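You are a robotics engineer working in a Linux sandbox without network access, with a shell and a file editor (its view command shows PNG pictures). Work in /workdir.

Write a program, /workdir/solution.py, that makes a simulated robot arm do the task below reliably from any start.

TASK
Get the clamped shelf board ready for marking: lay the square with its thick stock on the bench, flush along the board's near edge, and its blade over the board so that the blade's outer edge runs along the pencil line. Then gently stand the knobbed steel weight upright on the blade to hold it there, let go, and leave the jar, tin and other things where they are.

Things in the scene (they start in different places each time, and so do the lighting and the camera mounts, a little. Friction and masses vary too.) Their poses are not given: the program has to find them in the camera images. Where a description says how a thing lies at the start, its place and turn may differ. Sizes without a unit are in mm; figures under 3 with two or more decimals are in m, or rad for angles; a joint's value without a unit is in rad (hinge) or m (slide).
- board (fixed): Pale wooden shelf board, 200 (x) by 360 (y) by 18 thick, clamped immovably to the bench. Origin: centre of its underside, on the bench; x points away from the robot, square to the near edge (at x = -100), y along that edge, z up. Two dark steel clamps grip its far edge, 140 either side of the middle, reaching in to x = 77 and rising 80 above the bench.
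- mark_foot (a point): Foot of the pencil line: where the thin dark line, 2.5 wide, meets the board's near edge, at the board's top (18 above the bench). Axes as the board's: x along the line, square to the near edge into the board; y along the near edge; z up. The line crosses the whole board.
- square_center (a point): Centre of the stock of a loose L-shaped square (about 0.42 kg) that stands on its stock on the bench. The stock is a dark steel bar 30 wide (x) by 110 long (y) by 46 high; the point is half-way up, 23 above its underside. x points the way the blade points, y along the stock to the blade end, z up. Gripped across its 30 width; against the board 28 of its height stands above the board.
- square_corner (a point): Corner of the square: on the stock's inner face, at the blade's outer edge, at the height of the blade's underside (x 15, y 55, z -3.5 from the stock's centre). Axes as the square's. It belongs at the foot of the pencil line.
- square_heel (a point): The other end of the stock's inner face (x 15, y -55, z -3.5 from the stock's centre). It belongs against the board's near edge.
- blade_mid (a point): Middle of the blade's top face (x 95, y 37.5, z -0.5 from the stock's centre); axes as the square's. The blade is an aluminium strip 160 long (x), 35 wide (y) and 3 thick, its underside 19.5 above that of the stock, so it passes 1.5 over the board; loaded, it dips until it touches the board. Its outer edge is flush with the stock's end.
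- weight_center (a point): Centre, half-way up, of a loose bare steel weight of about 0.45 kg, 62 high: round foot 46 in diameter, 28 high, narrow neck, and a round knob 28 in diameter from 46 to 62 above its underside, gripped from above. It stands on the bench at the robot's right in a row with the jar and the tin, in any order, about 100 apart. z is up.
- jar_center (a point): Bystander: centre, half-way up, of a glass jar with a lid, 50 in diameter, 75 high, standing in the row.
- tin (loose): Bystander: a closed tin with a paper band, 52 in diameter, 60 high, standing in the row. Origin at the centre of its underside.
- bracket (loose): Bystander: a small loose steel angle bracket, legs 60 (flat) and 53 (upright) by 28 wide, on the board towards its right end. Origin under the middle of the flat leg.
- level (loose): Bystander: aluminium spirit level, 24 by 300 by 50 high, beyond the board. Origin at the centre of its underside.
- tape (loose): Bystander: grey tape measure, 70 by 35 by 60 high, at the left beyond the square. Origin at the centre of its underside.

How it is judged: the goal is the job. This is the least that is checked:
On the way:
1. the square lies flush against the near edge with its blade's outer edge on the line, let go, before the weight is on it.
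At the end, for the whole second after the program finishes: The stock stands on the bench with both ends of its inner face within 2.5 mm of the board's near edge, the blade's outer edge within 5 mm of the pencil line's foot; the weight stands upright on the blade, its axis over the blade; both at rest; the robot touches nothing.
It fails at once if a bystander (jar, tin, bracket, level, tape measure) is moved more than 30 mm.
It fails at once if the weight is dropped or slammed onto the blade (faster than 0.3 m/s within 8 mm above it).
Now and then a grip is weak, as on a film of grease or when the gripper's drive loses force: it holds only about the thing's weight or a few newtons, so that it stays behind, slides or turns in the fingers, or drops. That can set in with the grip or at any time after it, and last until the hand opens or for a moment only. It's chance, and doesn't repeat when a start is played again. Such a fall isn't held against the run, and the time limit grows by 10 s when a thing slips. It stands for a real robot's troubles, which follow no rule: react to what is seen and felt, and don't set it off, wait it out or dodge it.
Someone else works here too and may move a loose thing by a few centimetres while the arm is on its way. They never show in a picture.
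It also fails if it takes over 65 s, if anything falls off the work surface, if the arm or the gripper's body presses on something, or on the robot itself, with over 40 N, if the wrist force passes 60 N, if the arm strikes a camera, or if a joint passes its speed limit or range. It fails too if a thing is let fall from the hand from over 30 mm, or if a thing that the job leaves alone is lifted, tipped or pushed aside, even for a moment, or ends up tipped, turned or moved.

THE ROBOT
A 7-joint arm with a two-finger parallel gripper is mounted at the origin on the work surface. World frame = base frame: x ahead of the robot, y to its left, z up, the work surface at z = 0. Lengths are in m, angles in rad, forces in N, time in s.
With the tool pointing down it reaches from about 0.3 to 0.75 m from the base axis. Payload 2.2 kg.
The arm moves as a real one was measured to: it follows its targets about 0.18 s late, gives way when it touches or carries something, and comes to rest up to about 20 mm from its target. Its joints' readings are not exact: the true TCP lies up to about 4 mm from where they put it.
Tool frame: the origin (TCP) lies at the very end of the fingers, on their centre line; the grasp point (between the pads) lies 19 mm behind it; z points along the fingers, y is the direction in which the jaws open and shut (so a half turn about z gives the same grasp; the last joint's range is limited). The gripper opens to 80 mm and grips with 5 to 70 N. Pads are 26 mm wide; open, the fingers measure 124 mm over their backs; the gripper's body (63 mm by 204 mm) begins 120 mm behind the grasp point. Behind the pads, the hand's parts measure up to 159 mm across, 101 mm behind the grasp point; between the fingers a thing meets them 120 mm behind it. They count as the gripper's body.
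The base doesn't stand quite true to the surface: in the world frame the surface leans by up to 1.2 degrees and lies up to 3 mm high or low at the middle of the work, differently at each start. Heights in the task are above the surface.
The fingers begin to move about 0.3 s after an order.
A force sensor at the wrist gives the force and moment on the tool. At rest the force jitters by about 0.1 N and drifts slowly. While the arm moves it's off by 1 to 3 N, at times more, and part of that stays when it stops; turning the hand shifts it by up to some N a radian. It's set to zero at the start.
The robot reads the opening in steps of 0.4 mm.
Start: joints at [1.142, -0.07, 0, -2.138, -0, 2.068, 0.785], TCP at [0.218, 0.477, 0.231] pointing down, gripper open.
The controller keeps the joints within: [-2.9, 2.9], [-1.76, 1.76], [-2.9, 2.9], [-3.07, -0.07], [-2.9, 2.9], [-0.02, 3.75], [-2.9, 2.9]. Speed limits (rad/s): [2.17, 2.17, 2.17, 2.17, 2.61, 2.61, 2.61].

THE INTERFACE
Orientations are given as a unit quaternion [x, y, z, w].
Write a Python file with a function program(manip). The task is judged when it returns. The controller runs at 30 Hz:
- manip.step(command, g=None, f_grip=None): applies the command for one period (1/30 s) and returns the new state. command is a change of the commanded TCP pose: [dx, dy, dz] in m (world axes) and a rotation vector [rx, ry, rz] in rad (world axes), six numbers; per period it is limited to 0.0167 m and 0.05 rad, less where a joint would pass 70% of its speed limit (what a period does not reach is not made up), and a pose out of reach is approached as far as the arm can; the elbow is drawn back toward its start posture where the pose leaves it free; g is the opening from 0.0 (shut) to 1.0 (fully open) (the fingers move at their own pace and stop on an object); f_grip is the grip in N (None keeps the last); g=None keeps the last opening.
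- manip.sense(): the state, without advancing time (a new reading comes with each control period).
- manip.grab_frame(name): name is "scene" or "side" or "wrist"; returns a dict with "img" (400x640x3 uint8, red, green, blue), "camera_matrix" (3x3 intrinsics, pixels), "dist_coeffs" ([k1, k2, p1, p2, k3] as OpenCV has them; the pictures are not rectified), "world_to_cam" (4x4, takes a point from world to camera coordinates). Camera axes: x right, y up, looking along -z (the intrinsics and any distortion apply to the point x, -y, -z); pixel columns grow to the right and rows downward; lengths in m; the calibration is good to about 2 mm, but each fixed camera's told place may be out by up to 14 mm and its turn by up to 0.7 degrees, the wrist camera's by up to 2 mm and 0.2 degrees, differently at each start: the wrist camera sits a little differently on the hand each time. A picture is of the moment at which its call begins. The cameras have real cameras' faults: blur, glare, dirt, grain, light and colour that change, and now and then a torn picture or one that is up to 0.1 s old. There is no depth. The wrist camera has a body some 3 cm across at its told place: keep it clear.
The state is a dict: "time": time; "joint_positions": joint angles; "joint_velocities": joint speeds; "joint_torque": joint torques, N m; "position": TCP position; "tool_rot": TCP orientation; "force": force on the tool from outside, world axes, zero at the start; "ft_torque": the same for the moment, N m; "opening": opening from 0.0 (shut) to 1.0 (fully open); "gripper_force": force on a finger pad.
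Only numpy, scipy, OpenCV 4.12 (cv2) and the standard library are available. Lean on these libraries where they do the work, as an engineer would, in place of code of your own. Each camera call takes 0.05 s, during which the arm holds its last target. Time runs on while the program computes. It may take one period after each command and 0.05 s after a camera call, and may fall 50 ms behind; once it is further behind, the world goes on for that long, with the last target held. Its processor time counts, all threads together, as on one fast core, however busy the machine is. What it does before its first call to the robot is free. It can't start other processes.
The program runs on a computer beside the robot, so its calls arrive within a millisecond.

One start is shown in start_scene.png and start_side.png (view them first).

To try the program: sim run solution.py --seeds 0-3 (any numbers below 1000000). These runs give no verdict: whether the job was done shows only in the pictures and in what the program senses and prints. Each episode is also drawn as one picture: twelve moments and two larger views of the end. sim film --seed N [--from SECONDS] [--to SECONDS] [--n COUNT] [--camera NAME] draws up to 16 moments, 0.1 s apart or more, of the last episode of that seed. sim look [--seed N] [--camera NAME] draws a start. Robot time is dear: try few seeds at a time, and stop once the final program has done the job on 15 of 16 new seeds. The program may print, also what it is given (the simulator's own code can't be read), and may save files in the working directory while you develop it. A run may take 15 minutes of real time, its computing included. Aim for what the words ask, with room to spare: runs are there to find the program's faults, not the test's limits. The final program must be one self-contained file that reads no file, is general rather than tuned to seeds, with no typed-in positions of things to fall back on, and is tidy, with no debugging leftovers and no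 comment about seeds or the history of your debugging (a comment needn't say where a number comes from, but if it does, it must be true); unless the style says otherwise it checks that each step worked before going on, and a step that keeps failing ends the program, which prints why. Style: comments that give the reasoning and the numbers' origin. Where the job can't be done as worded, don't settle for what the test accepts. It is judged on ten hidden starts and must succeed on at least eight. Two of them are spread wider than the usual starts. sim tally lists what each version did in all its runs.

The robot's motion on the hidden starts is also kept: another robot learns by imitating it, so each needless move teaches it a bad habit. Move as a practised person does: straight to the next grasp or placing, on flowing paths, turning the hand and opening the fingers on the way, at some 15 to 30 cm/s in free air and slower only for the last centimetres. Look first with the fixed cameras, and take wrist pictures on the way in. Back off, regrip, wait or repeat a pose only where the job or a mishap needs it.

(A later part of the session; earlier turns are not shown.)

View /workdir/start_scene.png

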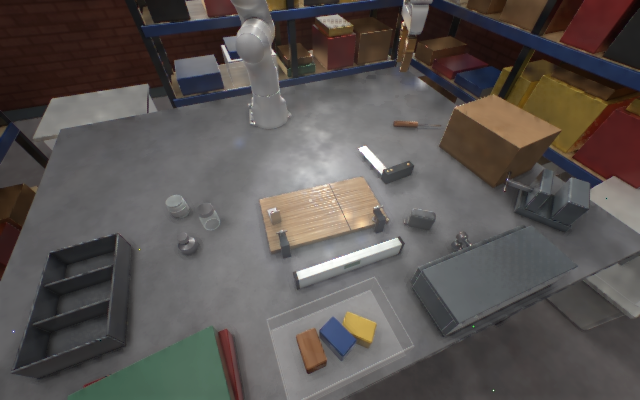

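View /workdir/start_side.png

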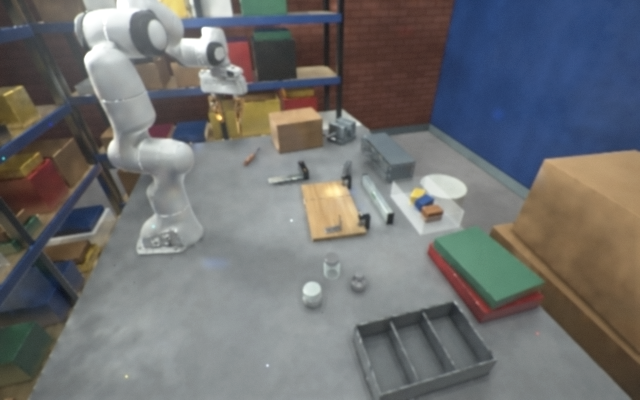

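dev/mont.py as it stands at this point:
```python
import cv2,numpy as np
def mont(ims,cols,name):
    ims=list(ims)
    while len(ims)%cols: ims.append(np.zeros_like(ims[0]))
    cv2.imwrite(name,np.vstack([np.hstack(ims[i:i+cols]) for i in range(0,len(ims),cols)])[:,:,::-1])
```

```bash
cd /workdir/dev; cat > p1_vision.py <<'E'
"""Lay a try square along the pencil line of a clamped board and weigh its blade down.

Plan
  1. The fixed cameras give rough places for the board, the square and the three round things.
  2. On every approach the wrist camera fits the thing's known edges and steers the moving hand.
  3. The square is set down just short of the board and slid flush against it by feel.
  4. The weight is stood on the middle of the blade by feel.
Each step is checked by force, finger opening or picture. A failed step is tried again from what
is then seen, and one that keeps failing ends the program with the reason.

Lengths are in m, angles in rad, forces in N. Sizes are the task's unless a comment says otherwise.
"""
from dataclasses import dataclass

import cv2
import numpy as np
from scipy.spatial.transform import Rotation

cv2.setNumThreads(1)  # processor time counts for all threads together, so more would gain nothing

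UP = np.array([0.0, 0.0, 1.0])


# ---------------------------------------------------------------------------------- geometry

def wrap(angle):
    return (angle + np.pi) % (2 * np.pi) - np.pi


def turn(yaw):
    c, s = np.cos(yaw), np.sin(yaw)
    return np.array([[c, -s, 0.0], [s, c, 0.0], [0.0, 0.0, 1.0]])


@dataclass
class Pose:
    R: np.ndarray
    p: np.ndarray

    @staticmethod
    def level(p, yaw=0.0):
        return Pose(turn(yaw), np.array(p, float))

    @property
    def yaw(self):
        return np.arctan2(self.R[1, 0], self.R[0, 0])

    @property
    def tilt(self):
        return np.arccos(np.clip(self.R[2, 2], -1, 1))

    def __call__(self, points):
        return np.asarray(points, float) @ self.R.T + self.p

    def __mul__(self, other):
        return Pose(self.R @ other.R, self(other.p))

    def inv(self):
        return Pose(self.R.T, -self.R.T @ self.p)


# ------------------------------------------------------------------------------ shape models
# The light changes too much for thresholds on brightness, so things are found by their edges.
# A model is a few solids that list their edges and say which points they hide from an eye.

SKIN = 0.0004  # a solid is shrunk by this for hiding, so that it doesn't hide its own near edges


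def slab_crossing(start, ray, low, high):
    """Range of t over which start + t * ray lies between low and high."""
    ray = np.where(np.abs(ray) < 1e-9, 1e-9, ray)
    a, b = (low - start) / ray, (high - start) / ray
    return np.minimum(a, b), np.maximum(a, b)


class Box:
    def __init__(self, low, high, spacing):
        self.low, self.high = np.array(low), np.array(high)
        self.corners = np.array(np.meshgrid(*zip(low, high))).reshape(3, -1).T
        points, tangents = [], []
        for axis, along in enumerate(np.eye(3)):
            length = high[axis] - low[axis]
            count = round(length / spacing)
            for corner in self.corners[self.corners[:, axis] == low[axis]]:
                if length > 0.01 and (high[2] - low[2] > 0.01 or corner[2] == high[2]):
                    points += [corner + along * length * (i + 0.5) / count for i in range(count)]
                    tangents += [along] * count
        self.points, self.tangents = np.array(points), np.array(tangents)

    def edges(self, eye):
        return self.points, self.tangents

    def hides(self, points, eye):
        enter, leave = slab_crossing(points, eye - points, self.low + SKIN, self.high - SKIN)
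        return np.maximum(enter.max(1), 0) < leave.min(1)


class Drum:
    """Upright cylinder on the model's axis: two rims and the two sides of its outline."""

    def __init__(self, radius, bottom, top, spacing=0.006):
        self.radius, self.bottom, self.top = radius, bottom, top
        a = np.linspace(0, 2 * np.pi, round(2 * np.pi * radius / spacing), endpoint=False)
        ring = np.c_[np.cos(a), np.sin(a), 0 * a]
        self.corners = np.vstack([radius * ring + z * UP for z in (bottom, top)])
        self.tangents = np.tile(np.cross(UP, ring), (2, 1))
        self.spacing = spacing

    def edges(self, eye):
        reach = np.hypot(*eye[:2])
        count = round((self.top - self.bottom) * reach / np.linalg.norm(eye) / self.spacing)
        if reach <= self.radius or count == 0:
            return self.corners, self.tangents
        a = np.arctan2(eye[1], eye[0]) + np.repeat([-1, 1], count) * np.arccos(self.radius / reach)
        z = self.bottom + (self.top - self.bottom) * np.tile(np.arange(count) + 0.5, 2) / count
        sides = np.c_[self.radius * np.cos(a), self.radius * np.sin(a), z]
        return np.vstack([self.corners, sides]), np.vstack([self.tangents, np.tile(UP, (len(z), 1))])

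    def hides(self, points, eye):
        ray = eye - points
        a = (ray[:, :2] ** 2).sum(1) + 1e-12
        mid = -(ray[:, :2] * points[:, :2]).sum(1) / a
        half2 = mid ** 2 - ((points[:, :2] ** 2).sum(1) - (self.radius - SKIN) ** 2) / a
        half = np.sqrt(np.maximum(half2, 0))
        enter, leave = slab_crossing(points[:, 2], ray[:, 2], self.bottom + SKIN, self.top - SKIN)
        return np.maximum(np.maximum(enter, mid - half), 0) < np.minimum(leave, mid + half)


# Every model has its origin under its middle (the square's: under the stock's), axes as the task's.
BOARD_HALF_X, BOARD_HALF_Y, BOARD_TOP = 0.100, 0.180, 0.018
STOCK_HALF_X, STOCK_HALF_Y, STOCK_TOP = 0.015, 0.055, 0.046
BLADE_MID = np.array([0.095, 0.0375, 0.0225])

BOARD = [Box((-BOARD_HALF_X, -BOARD_HALF_Y, 0), (BOARD_HALF_X, BOARD_HALF_Y, BOARD_TOP), 0.012)]
SQUARE = [Box((-STOCK_HALF_X, -STOCK_HALF_Y, 0), (STOCK_HALF_X, STOCK_HALF_Y, STOCK_TOP), 0.008),
          Box((STOCK_HALF_X, 0.020, 0.0195), (0.175, STOCK_HALF_Y, 0.0225), 0.008)]
WEIGHT = [Drum(0.023, 0, 0.027), Drum(0.014, 0.046, 0.062, 0.004)]
TIN = [Drum(0.026, 0, 0.060)]
JAR = [Drum(0.025, 0, 0.064), Drum(0.025, 0.064, 0.075)]  # the lid's depth is judged from pictures


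def visible_edges(model, pose, eye):
    """World points and directions of the edges that the model doesn't itself hide from the eye."""
    eye = pose.inv()(eye)
    points, tangents = (np.vstack(x) for x in zip(*(solid.edges(eye) for solid in model)))
    seen = ~np.any([solid.hides(points, eye) for solid in model], axis=0)
    return pose(points[seen]), tangents[seen] @ pose.R.T


# ------------------------------------------------------------------------------------ vision

def sample(image, u, v):
    return cv2.remap(image, np.asarray(u, np.float32), np.asarray(v, np.float32),
                     cv2.INTER_LINEAR, borderMode=cv2.BORDER_CONSTANT)


class View:
    """One picture, with its projection and a mask of the pixels that nothing known covers."""

    def __init__(self, frame):
        K, dist = np.array(frame["camera_matrix"]), np.array(frame["dist_coeffs"])
        image = cv2.undistort(frame["img"], K, dist) if dist.any() else frame["img"]
        to_cam = np.array(frame["world_to_cam"])
        self.P = K @ np.diag([1.0, -1.0, -1.0]) @ to_cam[:3]
        self.eye = np.linalg.inv(to_cam)[:3, 3]
        self.focal = K[0, 0]
        self.image = cv2.GaussianBlur(image.astype(np.float32), (5, 5), 0.8)
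        self.free = np.zeros(image.shape[:2], np.uint8)
        self.free[4:-4, 4:-4] = 1
        # Most of a picture is plain bench, so the typical step between pixels is the grain.
        self.grain = float(np.median(np.abs(self.image[::8, 2::4] - self.image[::8, :-2:4]))) / 2

    def project(self, points):
        h = np.asarray(points) @ self.P[:, :3].T + self.P[:, 3]
        return h[..., :2] / np.maximum(h[..., 2:], 0.01)

    def pixel_size(self, point):
        return (self.P[2, :3] @ point + self.P[2, 3]) / self.focal

    def cover(self, points, margin=3):
        hull = cv2.convexHull(np.round(self.project(points)).astype(np.int32))
        cv2.fillConvexPoly(self.free, hull, 0)
        cv2.polylines(self.free, [hull], True, 0, 2 * margin)

    def is_free(self, uv):
        u = np.clip(np.round(uv[..., 0]).astype(int), 0, self.free.shape[1] - 1)
        v = np.clip(np.round(uv[..., 1]).astype(int), 0, self.free.shape[0] - 1)
        return self.free[v, u] > 0

    def normals(self, points, tangents):
        """Pixels of edge points, and the unit normals of the edges there."""
        uv = self.project(points)
        along = self.project(points + 0.001 * tangents) - uv
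        along /= np.linalg.norm(along, axis=1, keepdims=True) + 1e-9
        return uv, np.c_[-along[:, 1], along[:, 0]]

    def faint(self, brightness):
        """Gradient, per pixel, that counts as half an edge: above grain and the bench's mottle."""
        return 0.022 * brightness + 1.5 * self.grain + 0.3

    def edge_field(self, low, high, blur):
        """(cos 2a, sin 2a) of the edge normals in a window, scaled 0..1 by how clear the edge is.
        The doubled angle makes it blind to which side is darker, and grain averages to zero."""
        window = np.s_[low[1]:high[1], low[0]:high[0]]
        image = self.image[window]
        gx, gy = (cv2.Sobel(image, cv2.CV_32F, d, 1 - d, scale=1 / 8) for d in (1, 0))
        mean = np.full((1, 3), 1 / 3, np.float32)
        xx, yy, xy, grey = (cv2.transform(x, mean) for x in (gx * gx, gy * gy, gx * gy, image))
        scale = self.free[window] / (xx + yy + self.faint(grey) ** 2)
        return cv2.GaussianBlur(cv2.merge([(xx - yy) * scale, 2 * xy * scale]), (0, 0), blur)


def grid(centre, half_x, half_y, step):
    """Offsets of a level grid from its centre, as an (n, 3) array, and the grid's shape."""
    x, y = np.meshgrid(*(np.arange(-round(h / step), round(h / step) + 1) * step
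                         for h in (half_x, half_y)), indexing="ij")
    return np.c_[x.ravel(), y.ravel(), np.zeros(x.size)] + centre, x.shape


def scan(view, model, places, turns, step, most_points=60):
    """Edge score of the model at each of the places (columns) in each of the turns (rows)."""
    centre = places.mean(0)
    scores = np.zeros((len(turns), len(places)), np.float32)
    corners = np.vstack([solid.corners for solid in model])
    span = np.array([places.min(0), places.max(0)])
    rim = np.array([[x, y, centre[2]] for x in span[:, 0] for y in span[:, 1]])
    reach = view.project(np.vstack([corners @ R.T for R in turns])[:, None] + rim).reshape(-1, 2)
    size = view.free.shape[::-1]
    low, high = (np.clip(x, 0, size).astype(int) for x in (reach.min(0) - 4, reach.max(0) + 5))
    if (high - low).min() < 8:
        return scores
    field = view.edge_field(low, high, max(0.5, 0.45 * step / view.pixel_size(centre)))
    P = np.array([[1, 0, -low[0]], [0, 1, -low[1]], [0, 0, 1]]) @ view.P
    shift = ((places - centre) @ P[:, :3].T).astype(np.float32).T
    for row, R in zip(scores, turns):
        points, tangents = visible_edges(model, Pose(R, centre), view.eye)
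        some = np.linspace(0, len(points) - 1, min(most_points, len(points))).astype(int)
        points, tangents = points[some], tangents[some]
        nx, ny = view.normals(points, tangents)[1].T.astype(np.float32)
        h = (points @ P[:, :3].T + P[:, 3]).astype(np.float32).T
        depth = np.maximum(h[2][:, None] + shift[2], 0.01)
        found = sample(field, (h[0][:, None] + shift[0]) / depth, (h[1][:, None] + shift[1]) / depth)
        found = found.reshape(len(points), -1)
        row[:] = ((nx * nx - ny * ny) @ found)[::2] + ((2 * nx * ny) @ found)[1::2]
        row /= len(points)
    return scores


@dataclass
class Fit:
    pose: Pose
    score: float  # share of the edges in view that the picture confirms, 0..1
    shown: float  # share of the model's edges that are in view


def fit(view, model, pose, spread, reach=4.0):
    """Pull a pose onto the picture's edges, which it must already be within `reach` pixels of.
    `spread` is how far the pose is expected to be off: x, y, z, and turns about x, y, z."""
    offsets = np.arange(-reach - 2.5, reach + 3.0)
    prior = np.diag(1 / np.square(spread))
    moved = np.zeros(6)
    score = shown = 0.0
    for widths in ((0.6 * reach, 0.45 * reach, 0.3 * reach), (1.2, 0.9, 0.8, 0.8)):
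        points, tangents = visible_edges(model, pose, view.eye)
        uv, normal = view.normals(points, tangents)
        free = view.is_free(uv)
        shown = free.mean()
        if free.sum() < 12:
            return Fit(pose, 0.0, shown)
        points, uv, normal = points[free], uv[free], normal[free]

        # Gradient across each edge, averaged a little along it, and the peaks of that gradient.
        across = uv[:, None] + offsets[:, None] * normal[:, None]
        along = np.c_[normal[:, 1], -normal[:, 0]][:, None]
        strips = [sample(view.image, *np.moveaxis(across + k * along, -1, 0)) for k in (-1.5, 0, 1.5)]
        profile = sum(strips) / 3
        slope = np.sqrt(np.mean(np.diff(profile, axis=1) ** 2, axis=2))
        skew = np.sqrt(np.mean((strips[2] - strips[0]) ** 2, axis=2)) / 3
        before, here, after = slope[:, :-2], slope[:, 1:-1], slope[:, 2:]
        peak = (here >= before) & (here > after) & view.is_free(across[:, 1:-2])
        at = offsets[1:-2] + 0.5 + np.clip(
            0.5 * (after - before) / np.maximum(2 * here - before - after, 1e-6), -0.5, 0.5)
        floor = view.faint(profile.mean(2)[:, 1:-2]) ** 2 + (skew[:, 1:-2] + skew[:, 2:-1]) ** 2
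        clear = peak * here ** 2 / (here ** 2 + floor)

        # Pixels across the edge per unit of shift and turn of the model.
        depth = points @ view.P[2, :3] + view.P[2, 3]
        pull = (normal @ view.P[:2, :3] - (normal * uv).sum(1)[:, None] * view.P[2, :3]) / depth[:, None]
        J = np.c_[pull, np.cross(points - pose.p, pull)]
        step = np.zeros(6)
        for width in widths:
            belief = clear * np.exp(-0.5 * ((at - (J @ step)[:, None]) / width) ** 2)
            total = belief.sum(1)
            target = (belief * at).sum(1) / (total + 1e-9)
            trust = total / (total + 0.3)
            step = np.linalg.solve((J.T * trust) @ J + prior, J.T @ (trust * target) - prior @ moved)
        score = float(belief.max(1).mean())
        moved += step
        pose = Pose(Rotation.from_rotvec(step[3:]).as_matrix() @ pose.R, pose.p + step[:3])
    return Fit(pose, score, shown)


def search(view, model, guess, half, step, spread, yaws=(0.0,), tries=2):
    """Best fit of the model within `half` of a guess, turned from it by any of the yaws."""
    places, _ = grid(guess.p, half, half, step)
    turns = [turn(yaw) @ guess.R for yaw in yaws]
    scores = scan(view, model, places, turns, step)
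    fits = []
    for _ in range(tries):
        i, j = np.unravel_index(scores.argmax(), scores.shape)
        fits.append(fit(view, model, Pose(turns[i], places[j]), spread))
        scores[:, np.linalg.norm(places - places[j], axis=1) < 1.9 * step] = -1
    return max(fits, key=lambda f: f.score * np.sqrt(f.shown))


def top_view(view, places, shape):
    uv = view.project(places).reshape(*shape, 2)
    return sample(view.image, uv[..., 0], uv[..., 1]), view.is_free(uv)


def find_board(view):
    """The board in a fixed camera: the board-sized patch of wood colour, then its edges."""
    step = 0.004
    places, shape = grid([0.55, 0, BOARD_TOP], 0.33, 0.42, step)  # all the arm can reach ahead
    top, _ = top_view(view, places, shape)
    warmth = cv2.blur((top[..., 0] - top[..., 2]) / (top.sum(2) + 20), (3, 3))
    warmth = np.clip((warmth - np.median(warmth)) / 0.08, 0, 1)  # bench 0, wood 1
    # A template of the board in a frame of bench, tried at every turn up to 40 degrees.
    cells, size = grid([0, 0, 0], 0.24, 0.24, step)
    warmth = cv2.copyMakeBorder(warmth, *[size[0] // 2] * 4, cv2.BORDER_CONSTANT)
    best = (-np.inf, None)
    for yaw in np.radians(np.arange(-40, 41, 4)):
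        outside = (np.abs(cells @ turn(yaw))[:, :2] - [BOARD_HALF_X, BOARD_HALF_Y]).max(1)
        template = np.where(outside < 0, 1, -1) * (np.abs(outside) < 0.03)
        match = cv2.matchTemplate(warmth, template.reshape(size).astype(np.float32), cv2.TM_CCORR)
        if match.max() > best[0]:
            best = (match.max(), Pose.level(places[match.argmax()] - BOARD_TOP * UP, yaw))
    return search(view, BOARD, best[1], 0.012, 0.003, ROUGH, np.radians(np.arange(-3, 3.1, 1)))


def find_line(view, board, near=0.0, half=BOARD_HALF_Y - 0.012):
    """The pencil line's y on the board, and by what share it is darker than the wood beside it."""
    step = 0.0005
    x, y = np.meshgrid(np.linspace(-0.095, 0.07, 34), near + np.arange(-half, half, step), indexing="ij")
    top, free = top_view(view, board(np.c_[x.ravel(), y.ravel(), np.full(x.size, BOARD_TOP)]), x.shape)
    grey = np.log(top.mean(2) + 5)
    side = round((0.00125 + 2 * view.pixel_size(board((0, near, 0)))) / step)
    left, mid, right = np.s_[:, :-2 * side], np.s_[:, side:-side], np.s_[:, 2 * side:]
    free = free[left] & free[mid] & free[right]
    dip = (grey[left] + grey[right]) / 2 - grey[mid] - 0.25 * np.abs(grey[left] - grey[right])
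    dip = (np.minimum(dip, 0.7) * free).sum(0) / np.maximum(free.sum(0), 12)
    best = dip.argmax()
    about = np.maximum(dip - 0.5 * dip[best], 0) * (np.abs(np.arange(len(dip)) - best) <= side)
    return about @ y[mid][0] / (about.sum() + 1e-12), float(dip[best])


def find_square(view, centre, half, board):
    """Likeliest poses of the square, at any turn, in a patch of bench seen by a fixed camera."""
    step = 0.006
    yaws = np.radians(np.arange(0, 360, 5))
    fits = []
    # Tiles, because which edges show, and at what slant, is worked out once for each scan.
    tiles = [grid(centre + half / 2 * np.array([i, j, 0]), half / 2, half / 2, step)[0]
             for i in (-1, 1) for j in (-1, 1)]
    places = np.vstack(tiles)
    scores = np.hstack([scan(view, SQUARE, t, [turn(a) for a in yaws], step, 48) for t in tiles])
    scores[:, on_board(board, places)] = -1
    for _ in range(6):
        i, j = np.unravel_index(scores.argmax(), scores.shape)
        fits.append(fit(view, SQUARE, Pose.level(places[j], yaws[i]), ROUGH, 3.0))
        scores[np.ix_(np.abs(wrap(yaws - yaws[i])) < 0.3,
                      np.linalg.norm(places - places[j], axis=1) < 0.03)] = -1
    return sorted(fits, key=lambda f: -f.score)


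def on_board(board, points, margin=0.0):
    return (np.abs(board.inv()(points)[..., :2]) < np.add([BOARD_HALF_X, BOARD_HALF_Y], margin)).all(-1)


def find_round_things(views, board):
    """Places of the weight, the tin and the jar: the best three that stand clear of each other.
    Each view comes with the shift that brings its idea of the board onto the true one."""
    step = 0.003
    places, shape = grid([0.50, -0.33, 0], 0.24, 0.24, step)  # within reach at the robot's right
    barred = on_board(board, places, 0.02)
    peaks = []
    for model in (WEIGHT, TIN, JAR):
        total = 0
        for view, shift, vote in views:
            score = np.hstack([scan(view, model, part - shift, [np.eye(3)], step)[0]
                               for part in np.array_split(places, 3)])
            # The cameras still disagree by some mm, so each peak is widened before they are added.
            score = score.reshape(shape)
            total = total + vote * (0.8 * cv2.dilate(score, np.ones((5, 5))) + 0.2 * score)
        total = np.where(barred, -1, total.ravel())
        peaks.append([])
        for _ in range(5):
            j = total.argmax()
            peaks[-1].append((total[j], places[j]))
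            total[np.linalg.norm(places - places[j], axis=1) < 0.03] = -1
    trios = [(w, t, j) for w in peaks[0] for t in peaks[1] for j in peaks[2]
             if min(np.linalg.norm(a[1] - b[1]) for a, b in ((w, t), (w, j), (t, j))) > 0.05]
    return max(trios, key=lambda trio: sum(score for score, _ in trio))


ROUGH = (0.02, 0.02, 0.001, 0.002, 0.002, 0.2)


def cover_hand(view, tool, opening):
    """Mask the fingers and the hand's body in a wrist picture (outlines measured in pictures)."""
    inner = opening / 2
    outline = [(0.007, 0, 0.001), (0.007, 0.003, 0.001), (0.013, 0, -0.06), (0.013, 0.024, -0.07),
               (0.013, 0, -0.125), (0.013, 0.031, -0.125), (0.0, 0, -0.15), (0.0, 0.031, -0.15)]
    for side in (-1, 1):
        view.cover(tool([(k * x, side * (inner + y), z) for x, y, z in outline for k in (-1, 1)]))
    view.free[370:] = 0
E
cat > t1.py <<'E'
import pickle,time,sys
from p1_vision import *
from mont import *
def draw(im,view,model,pose,col,k=2):
    for u in view.project(visible_edges(model,pose,view.eye)[0]):
        cv2.circle(im,tuple(int(x) for x in np.round((u+.5)*k-.5)),1,col,-1) if k>2 else im.__setitem__((int(np.clip((u[1]+.5)*k,0,im.shape[0]-1)),int(np.clip((u[0]+.5)*k,0,im.shape[1]-1))),col)
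def big(f,k=2): return cv2.resize(f['img'],None,fx=k,fy=k,interpolation=cv2.INTER_CUBIC)
if __name__=='__main__':
  np.set_printoptions(precision=3,suppress=True,linewidth=200)
  ims=[];ws=[]
  for i in range(24):
    d=pickle.load(open(f'data/s{i}.pkl','rb'))
    t=[time.process_time()]
    v=View(d['scene'][0]);s=View(d['side'][0]);w=View(d['wrist'][0])
    st=d['state'];cover_hand(w,Pose(Rotation.from_quat(st['tool_rot']).as_matrix(),st['position']),st['opening']*.08)
    t.append(time.process_time())
    b=find_board(v);bs=search(s,BOARD,b.pose,.04,.004,ROUGH,np.radians([-1.5,0,1.5]));ly=find_line(v,b.pose)
    t.append(time.process_time())
    sq=find_square(v,np.array([.4,.34,0]),.24,b.pose)
    t.append(time.process_time())
    r=find_round_things([(v,np.zeros(3),.6),(s,(b.pose.p-bs.pose.p)*[1,1,0],.4)],b.pose)
    t.append(time.process_time())
    F=(.02,.02,.006,.015,.015,.1)
    q=search(w,SQUARE,sq[0].pose,.04,.004,F,np.radians([-4,0,4]))
    bw=search(w,BOARD,b.pose,.03,.004,F,np.radians([-1.5,0,1.5]));lw=find_line(w,bw.pose,ly[0],.015)
    t.append(time.process_time())
    print(i,'B',b.pose.p[:2],'%.0f %.2f side %.2f'%(np.degrees(b.pose.yaw),b.score,bs.score),'w %.2f %.2f'%(bw.score,bw.shown),bw.pose.p-b.pose.p,'L',np.array([*ly,*lw]),'\n   S',sq[0].pose.p[:2],'%.0f'%np.degrees(sq[0].pose.yaw),np.array([f.score for f in sq[:3]]),'w %.2f'%q.score,q.pose.p-sq[0].pose.p,'R',r[0][1][:2],np.array([x[0] for x in r]),np.diff(t).round(2))
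    im=big(d['scene'][0]);draw(im,v,BOARD,b.pose,(0,255,0));draw(im,v,SQUARE,sq[0].pose,(255,0,0))
    for m,x,c in zip((WEIGHT,TIN,JAR),r,((255,0,0),(0,255,0),(0,0,255))): draw(im,v,m,Pose.level(x[1]),c)
    ims.append(im[220:600,280:940])
    im=big(d['wrist'][0]);im[cv2.resize(w.free,None,fx=2,fy=2,interpolation=0)==0,2]=120;draw(im,w,SQUARE,q.pose,(255,0,0));draw(im,w,BOARD,bw.pose,(0,255,0));ws.append(im[60:,640:])
  mont(ims[:12],3,'a.png');mont(ims[12:],3,'a2.png');mont([ws[i] for i in (0,4,12,14,18,23)],3,'b.png')
E
OMP_NUM_THREADS=1 python3 t1.py
```

View /workdir/dev/a.png

View /workdir/dev/a2.png

View /workdir/dev/b.png

```text
0 B [0.503 0.009] -8 0.53 side 0.64 w 0.69 0.57 [0.024 0.003 0.004] L [0.106 0.134 0.098 0.155] 
   S [0.385 0.355] -15 [0.593 0.377 0.355] w 0.53 [ 0.027 -0.014  0.008] R [ 0.44  -0.456] [0.393 0.63  0.435] [0.02 0.08 0.36 0.23 0.02]
1 B [ 0.555 -0.053] 8 0.71 side 0.58 w 0.56 0.45 [ 0.003 -0.001 -0.001] L [0.034 0.091 0.031 0.141] 
   S [0.561 0.382] -154 [0.57  0.438 0.342] w 0.66 [-0.006  0.007 -0.001] R [ 0.476 -0.309] [0.393 0.52  0.465] [0.01 0.08 0.36 0.17 0.02]
2 B [0.567 0.067] -6 0.75 side 0.64 w 0.50 0.81 [ 0.016 -0.007  0.004] L [0.075 0.163 0.073 0.072] 
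   S [0.406 0.482] -65 [0.645 0.387 0.382] w 0.64 [ 0.018 -0.015  0.004] R [ 0.527 -0.435] [0.423 0.603 0.493] [0.01 0.08 0.35 0.16 0.02]
3 B [ 0.637 -0.025] 2 0.62 side 0.62 w 0.91 0.56 [0.007 0.002 0.004] L [0.036 0.193 0.035 0.319] 
   S [0.521 0.285] 115 [0.591 0.394 0.295] w 0.74 [ 0.002  0.007 -0.001] R [ 0.482 -0.255] [0.39  0.396 0.352] [0.01 0.08 0.36 0.15 0.02]
4 B [ 0.626 -0.063] -3 0.64 side 0.49 w 0.45 0.53 [ 0.013  0.013 -0.003] L [0.03  0.171 0.021 0.154] 
   S [0.467 0.351] -164 [0.637 0.513 0.456] w 0.66 [0.015 0.002 0.002] R [ 0.584 -0.33 ] [0.383 0.341 0.339] [0.01 0.08 0.36 0.17 0.02]
5 B [ 0.587 -0.017] -7 0.57 side 0.60 w 0.87 0.74 [0.026 0.002 0.001] L [0.03  0.198 0.027 0.288] 
   S [0.443 0.398] -82 [0.667 0.4   0.358] w 0.72 [ 0.024 -0.007  0.003] R [ 0.62 -0.27] [0.456 0.511 0.384] [0.01 0.08 0.36 0.16 0.02]
6 B [ 0.586 -0.053] -2 0.61 side 0.58 w 0.57 0.69 [ 0.018 -0.002 -0.001] L [0.063 0.125 0.059 0.185] 
   S [0.527 0.398] -59 [0.58  0.397 0.391] w 0.77 [ 0.016 -0.005  0.002] R [ 0.509 -0.471] [0.344 0.491 0.409] [0.01 0.08 0.37 0.16 0.02]
7 B [ 0.566 -0.023] -5 0.71 side 0.64 w 0.71 0.68 [ 0.019 -0.004  0.006] L [0.094 0.149 0.093 0.286] 
   S [0.473 0.497] -123 [0.633 0.476 0.376] w 0.76 [ 0.019 -0.017  0.007] R [ 0.632 -0.315] [0.444 0.46  0.402] [0.01 0.08 0.36 0.15 0.02]
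8 B [0.607 0.024] 5 0.65 side 0.59 w 0.56 0.83 [-0.011  0.015  0.006] L [0.034 0.133 0.03  0.187] 
   S [0.441 0.301] 3 [0.662 0.428 0.397] w 0.62 [-0.014  0.011 -0.002] R [ 0.497 -0.342] [0.455 0.611 0.283] [0.01 0.08 0.36 0.15 0.02]
9 B [0.594 0.049] 5 0.61 side 0.55 w 0.60 0.84 [ 0.021 -0.004 -0.001] L [0.099 0.116 0.097 0.24 ] 
   S [0.545 0.37 ] 82 [0.678 0.411 0.381] w 0.78 [ 0.018 -0.004 -0.004] R [ 0.512 -0.267] [0.446 0.435 0.365] [0.01 0.09 0.39 0.16 0.02]
10 B [0.556 0.033] -6 0.69 side 0.65 w 0.74 0.66 [ 0.007 -0.009  0.001] L [-0.002  0.134 -0.004  0.21 ] 
   S [0.474 0.368] 75 [0.606 0.386 0.374] w 0.78 [ 0.009 -0.018  0.002] R [ 0.5   -0.306] [0.418 0.511 0.388] [0.01 0.08 0.36 0.16 0.02]
11 B [0.562 0.014] -8 0.69 side 0.69 w 0.74 0.70 [ 0.019  0.01  -0.001] L [0.1   0.168 0.099 0.324] 
   S [0.414 0.354] -138 [0.723 0.484 0.476] w 0.80 [ 0.008  0.018 -0.004] R [ 0.509 -0.27 ] [0.408 0.459 0.379] [0.01 0.08 0.36 0.15 0.02]
12 B [ 0.631 -0.087] -6 0.57 side 0.51 w 0.69 0.49 [0.01  0.002 0.002] L [0.009 0.109 0.001 0.354] 
   S [0.497 0.276] -11 [0.455 0.373 0.358] w 0.74 [-0.006  0.012 -0.002] R [ 0.539 -0.402] [0.377 0.293 0.343] [0.01 0.08 0.35 0.15 0.02]
13 B [ 0.595 -0.109] -4 0.71 side 0.56 w 0.70 0.51 [ 0.022 -0.004  0.   ] L [0.102 0.155 0.101 0.297] 
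   S [0.406 0.292] 32 [0.695 0.427 0.39 ] w 0.82 [ 0.012 -0.001  0.004] R [ 0.563 -0.429] [0.408 0.374 0.304] [0.01 0.08 0.36 0.15 0.02]
14 B [0.538 0.086] 6 0.53 side 0.45 w 0.61 0.78 [ 0.011 -0.005  0.005] L [0.051 0.086 0.051 0.261] 
   S [0.467 0.367] -76 [0.718 0.413 0.406] w 0.69 [ 0.013 -0.008 -0.004] R [ 0.422 -0.327] [0.369 0.341 0.281] [0.01 0.08 0.36 0.15 0.02]
15 B [0.603 0.015] -7 0.53 side 0.57 w 0.80 0.78 [0.007 0.002 0.004] L [-0.003  0.121 -0.002  0.274] 
   S [0.468 0.473] -168 [0.724 0.487 0.485] w 0.84 [ 0.005 -0.001  0.002] R [ 0.407 -0.333] [0.395 0.37  0.293] [0.01 0.08 0.36 0.16 0.02]
16 B [ 0.649 -0.1  ] -3 0.56 side 0.51 w 0.86 0.44 [ 0.006 -0.015  0.002] L [-0.02   0.118 -0.026  0.245] 
   S [0.446 0.393] -20 [0.613 0.39  0.332] w 0.71 [-0.005 -0.003 -0.001] R [ 0.377 -0.366] [0.286 0.381 0.326] [0.01 0.08 0.36 0.17 0.02]
17 B [0.658 0.036] -2 0.61 side 0.59 w 0.58 0.65 [ 0.015 -0.015 -0.005] L [0.031 0.172 0.028 0.285] 
   S [0.436 0.4  ] -72 [0.598 0.393 0.353] w 0.81 [ 0.01  -0.008  0.007] R [ 0.56  -0.414] [0.472 0.466 0.481] [0.01 0.08 0.36 0.16 0.02]
18 B [ 0.563 -0.034] -7 0.60 side 0.46 w 0.62 0.60 [ 0.012 -0.015 -0.001] L [0.052 0.119 0.049 0.211] 
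   S [0.568 0.294] -169 [0.701 0.453 0.442] w 0.75 [-0.    -0.005  0.002] R [ 0.455 -0.285] [0.292 0.417 0.43 ] [0.01 0.08 0.36 0.16 0.02]
19 B [ 0.583 -0.061] -7 0.75 side 0.68 w 0.82 0.66 [ 0.018 -0.001  0.004] L [0.074 0.183 0.073 0.36 ] 
   S [0.485 0.358] 32 [0.639 0.382 0.371] w 0.78 [ 0.021 -0.007  0.003] R [ 0.461 -0.453] [0.378 0.576 0.395] [0.01 0.08 0.36 0.16 0.02]
20 B [0.503 0.01 ] -7 0.46 side 0.52 w 0.74 0.56 [ 0.021  0.001 -0.001] L [0.109 0.063 0.104 0.394] 
   S [0.489 0.484] -133 [0.674 0.517 0.47 ] w 0.77 [ 0.012 -0.001 -0.002] R [ 0.455 -0.258] [0.356 0.437 0.38 ] [0.01 0.08 0.36 0.16 0.02]
21 B [0.639 0.02 ] -0 0.69 side 0.53 w 0.79 0.65 [0.01  0.004 0.004] L [-0.01   0.228 -0.014  0.417] 
   S [0.558 0.304] 55 [0.624 0.444 0.413] w 0.80 [-0.003  0.009 -0.001] R [ 0.578 -0.39 ] [0.448 0.548 0.388] [0.01 0.08 0.36 0.17 0.02]
22 B [ 0.513 -0.156] 2 0.60 side 0.61 w 0.58 0.29 [ 0.023 -0.003  0.001] L [0.108 0.096 0.106 0.209] 
   S [0.435 0.29 ] 68 [0.608 0.431 0.399] w 0.84 [ 0.015 -0.004 -0.004] R [ 0.398 -0.414] [0.344 0.519 0.418] [0.01 0.08 0.36 0.16 0.02]
23 B [0.553 0.063] -7 0.74 side 0.68 w 0.57 0.82 [ 0.037 -0.017 -0.009] L [0.091 0.15  0.086 0.317] 
   S [0.395 0.288] 1 [0.574 0.376 0.311] w 0.74 [ 0.009 -0.002  0.001] R [ 0.389 -0.372] [0.455 0.628 0.458] [0.01 0.08 0.36 0.16 0.02]
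```

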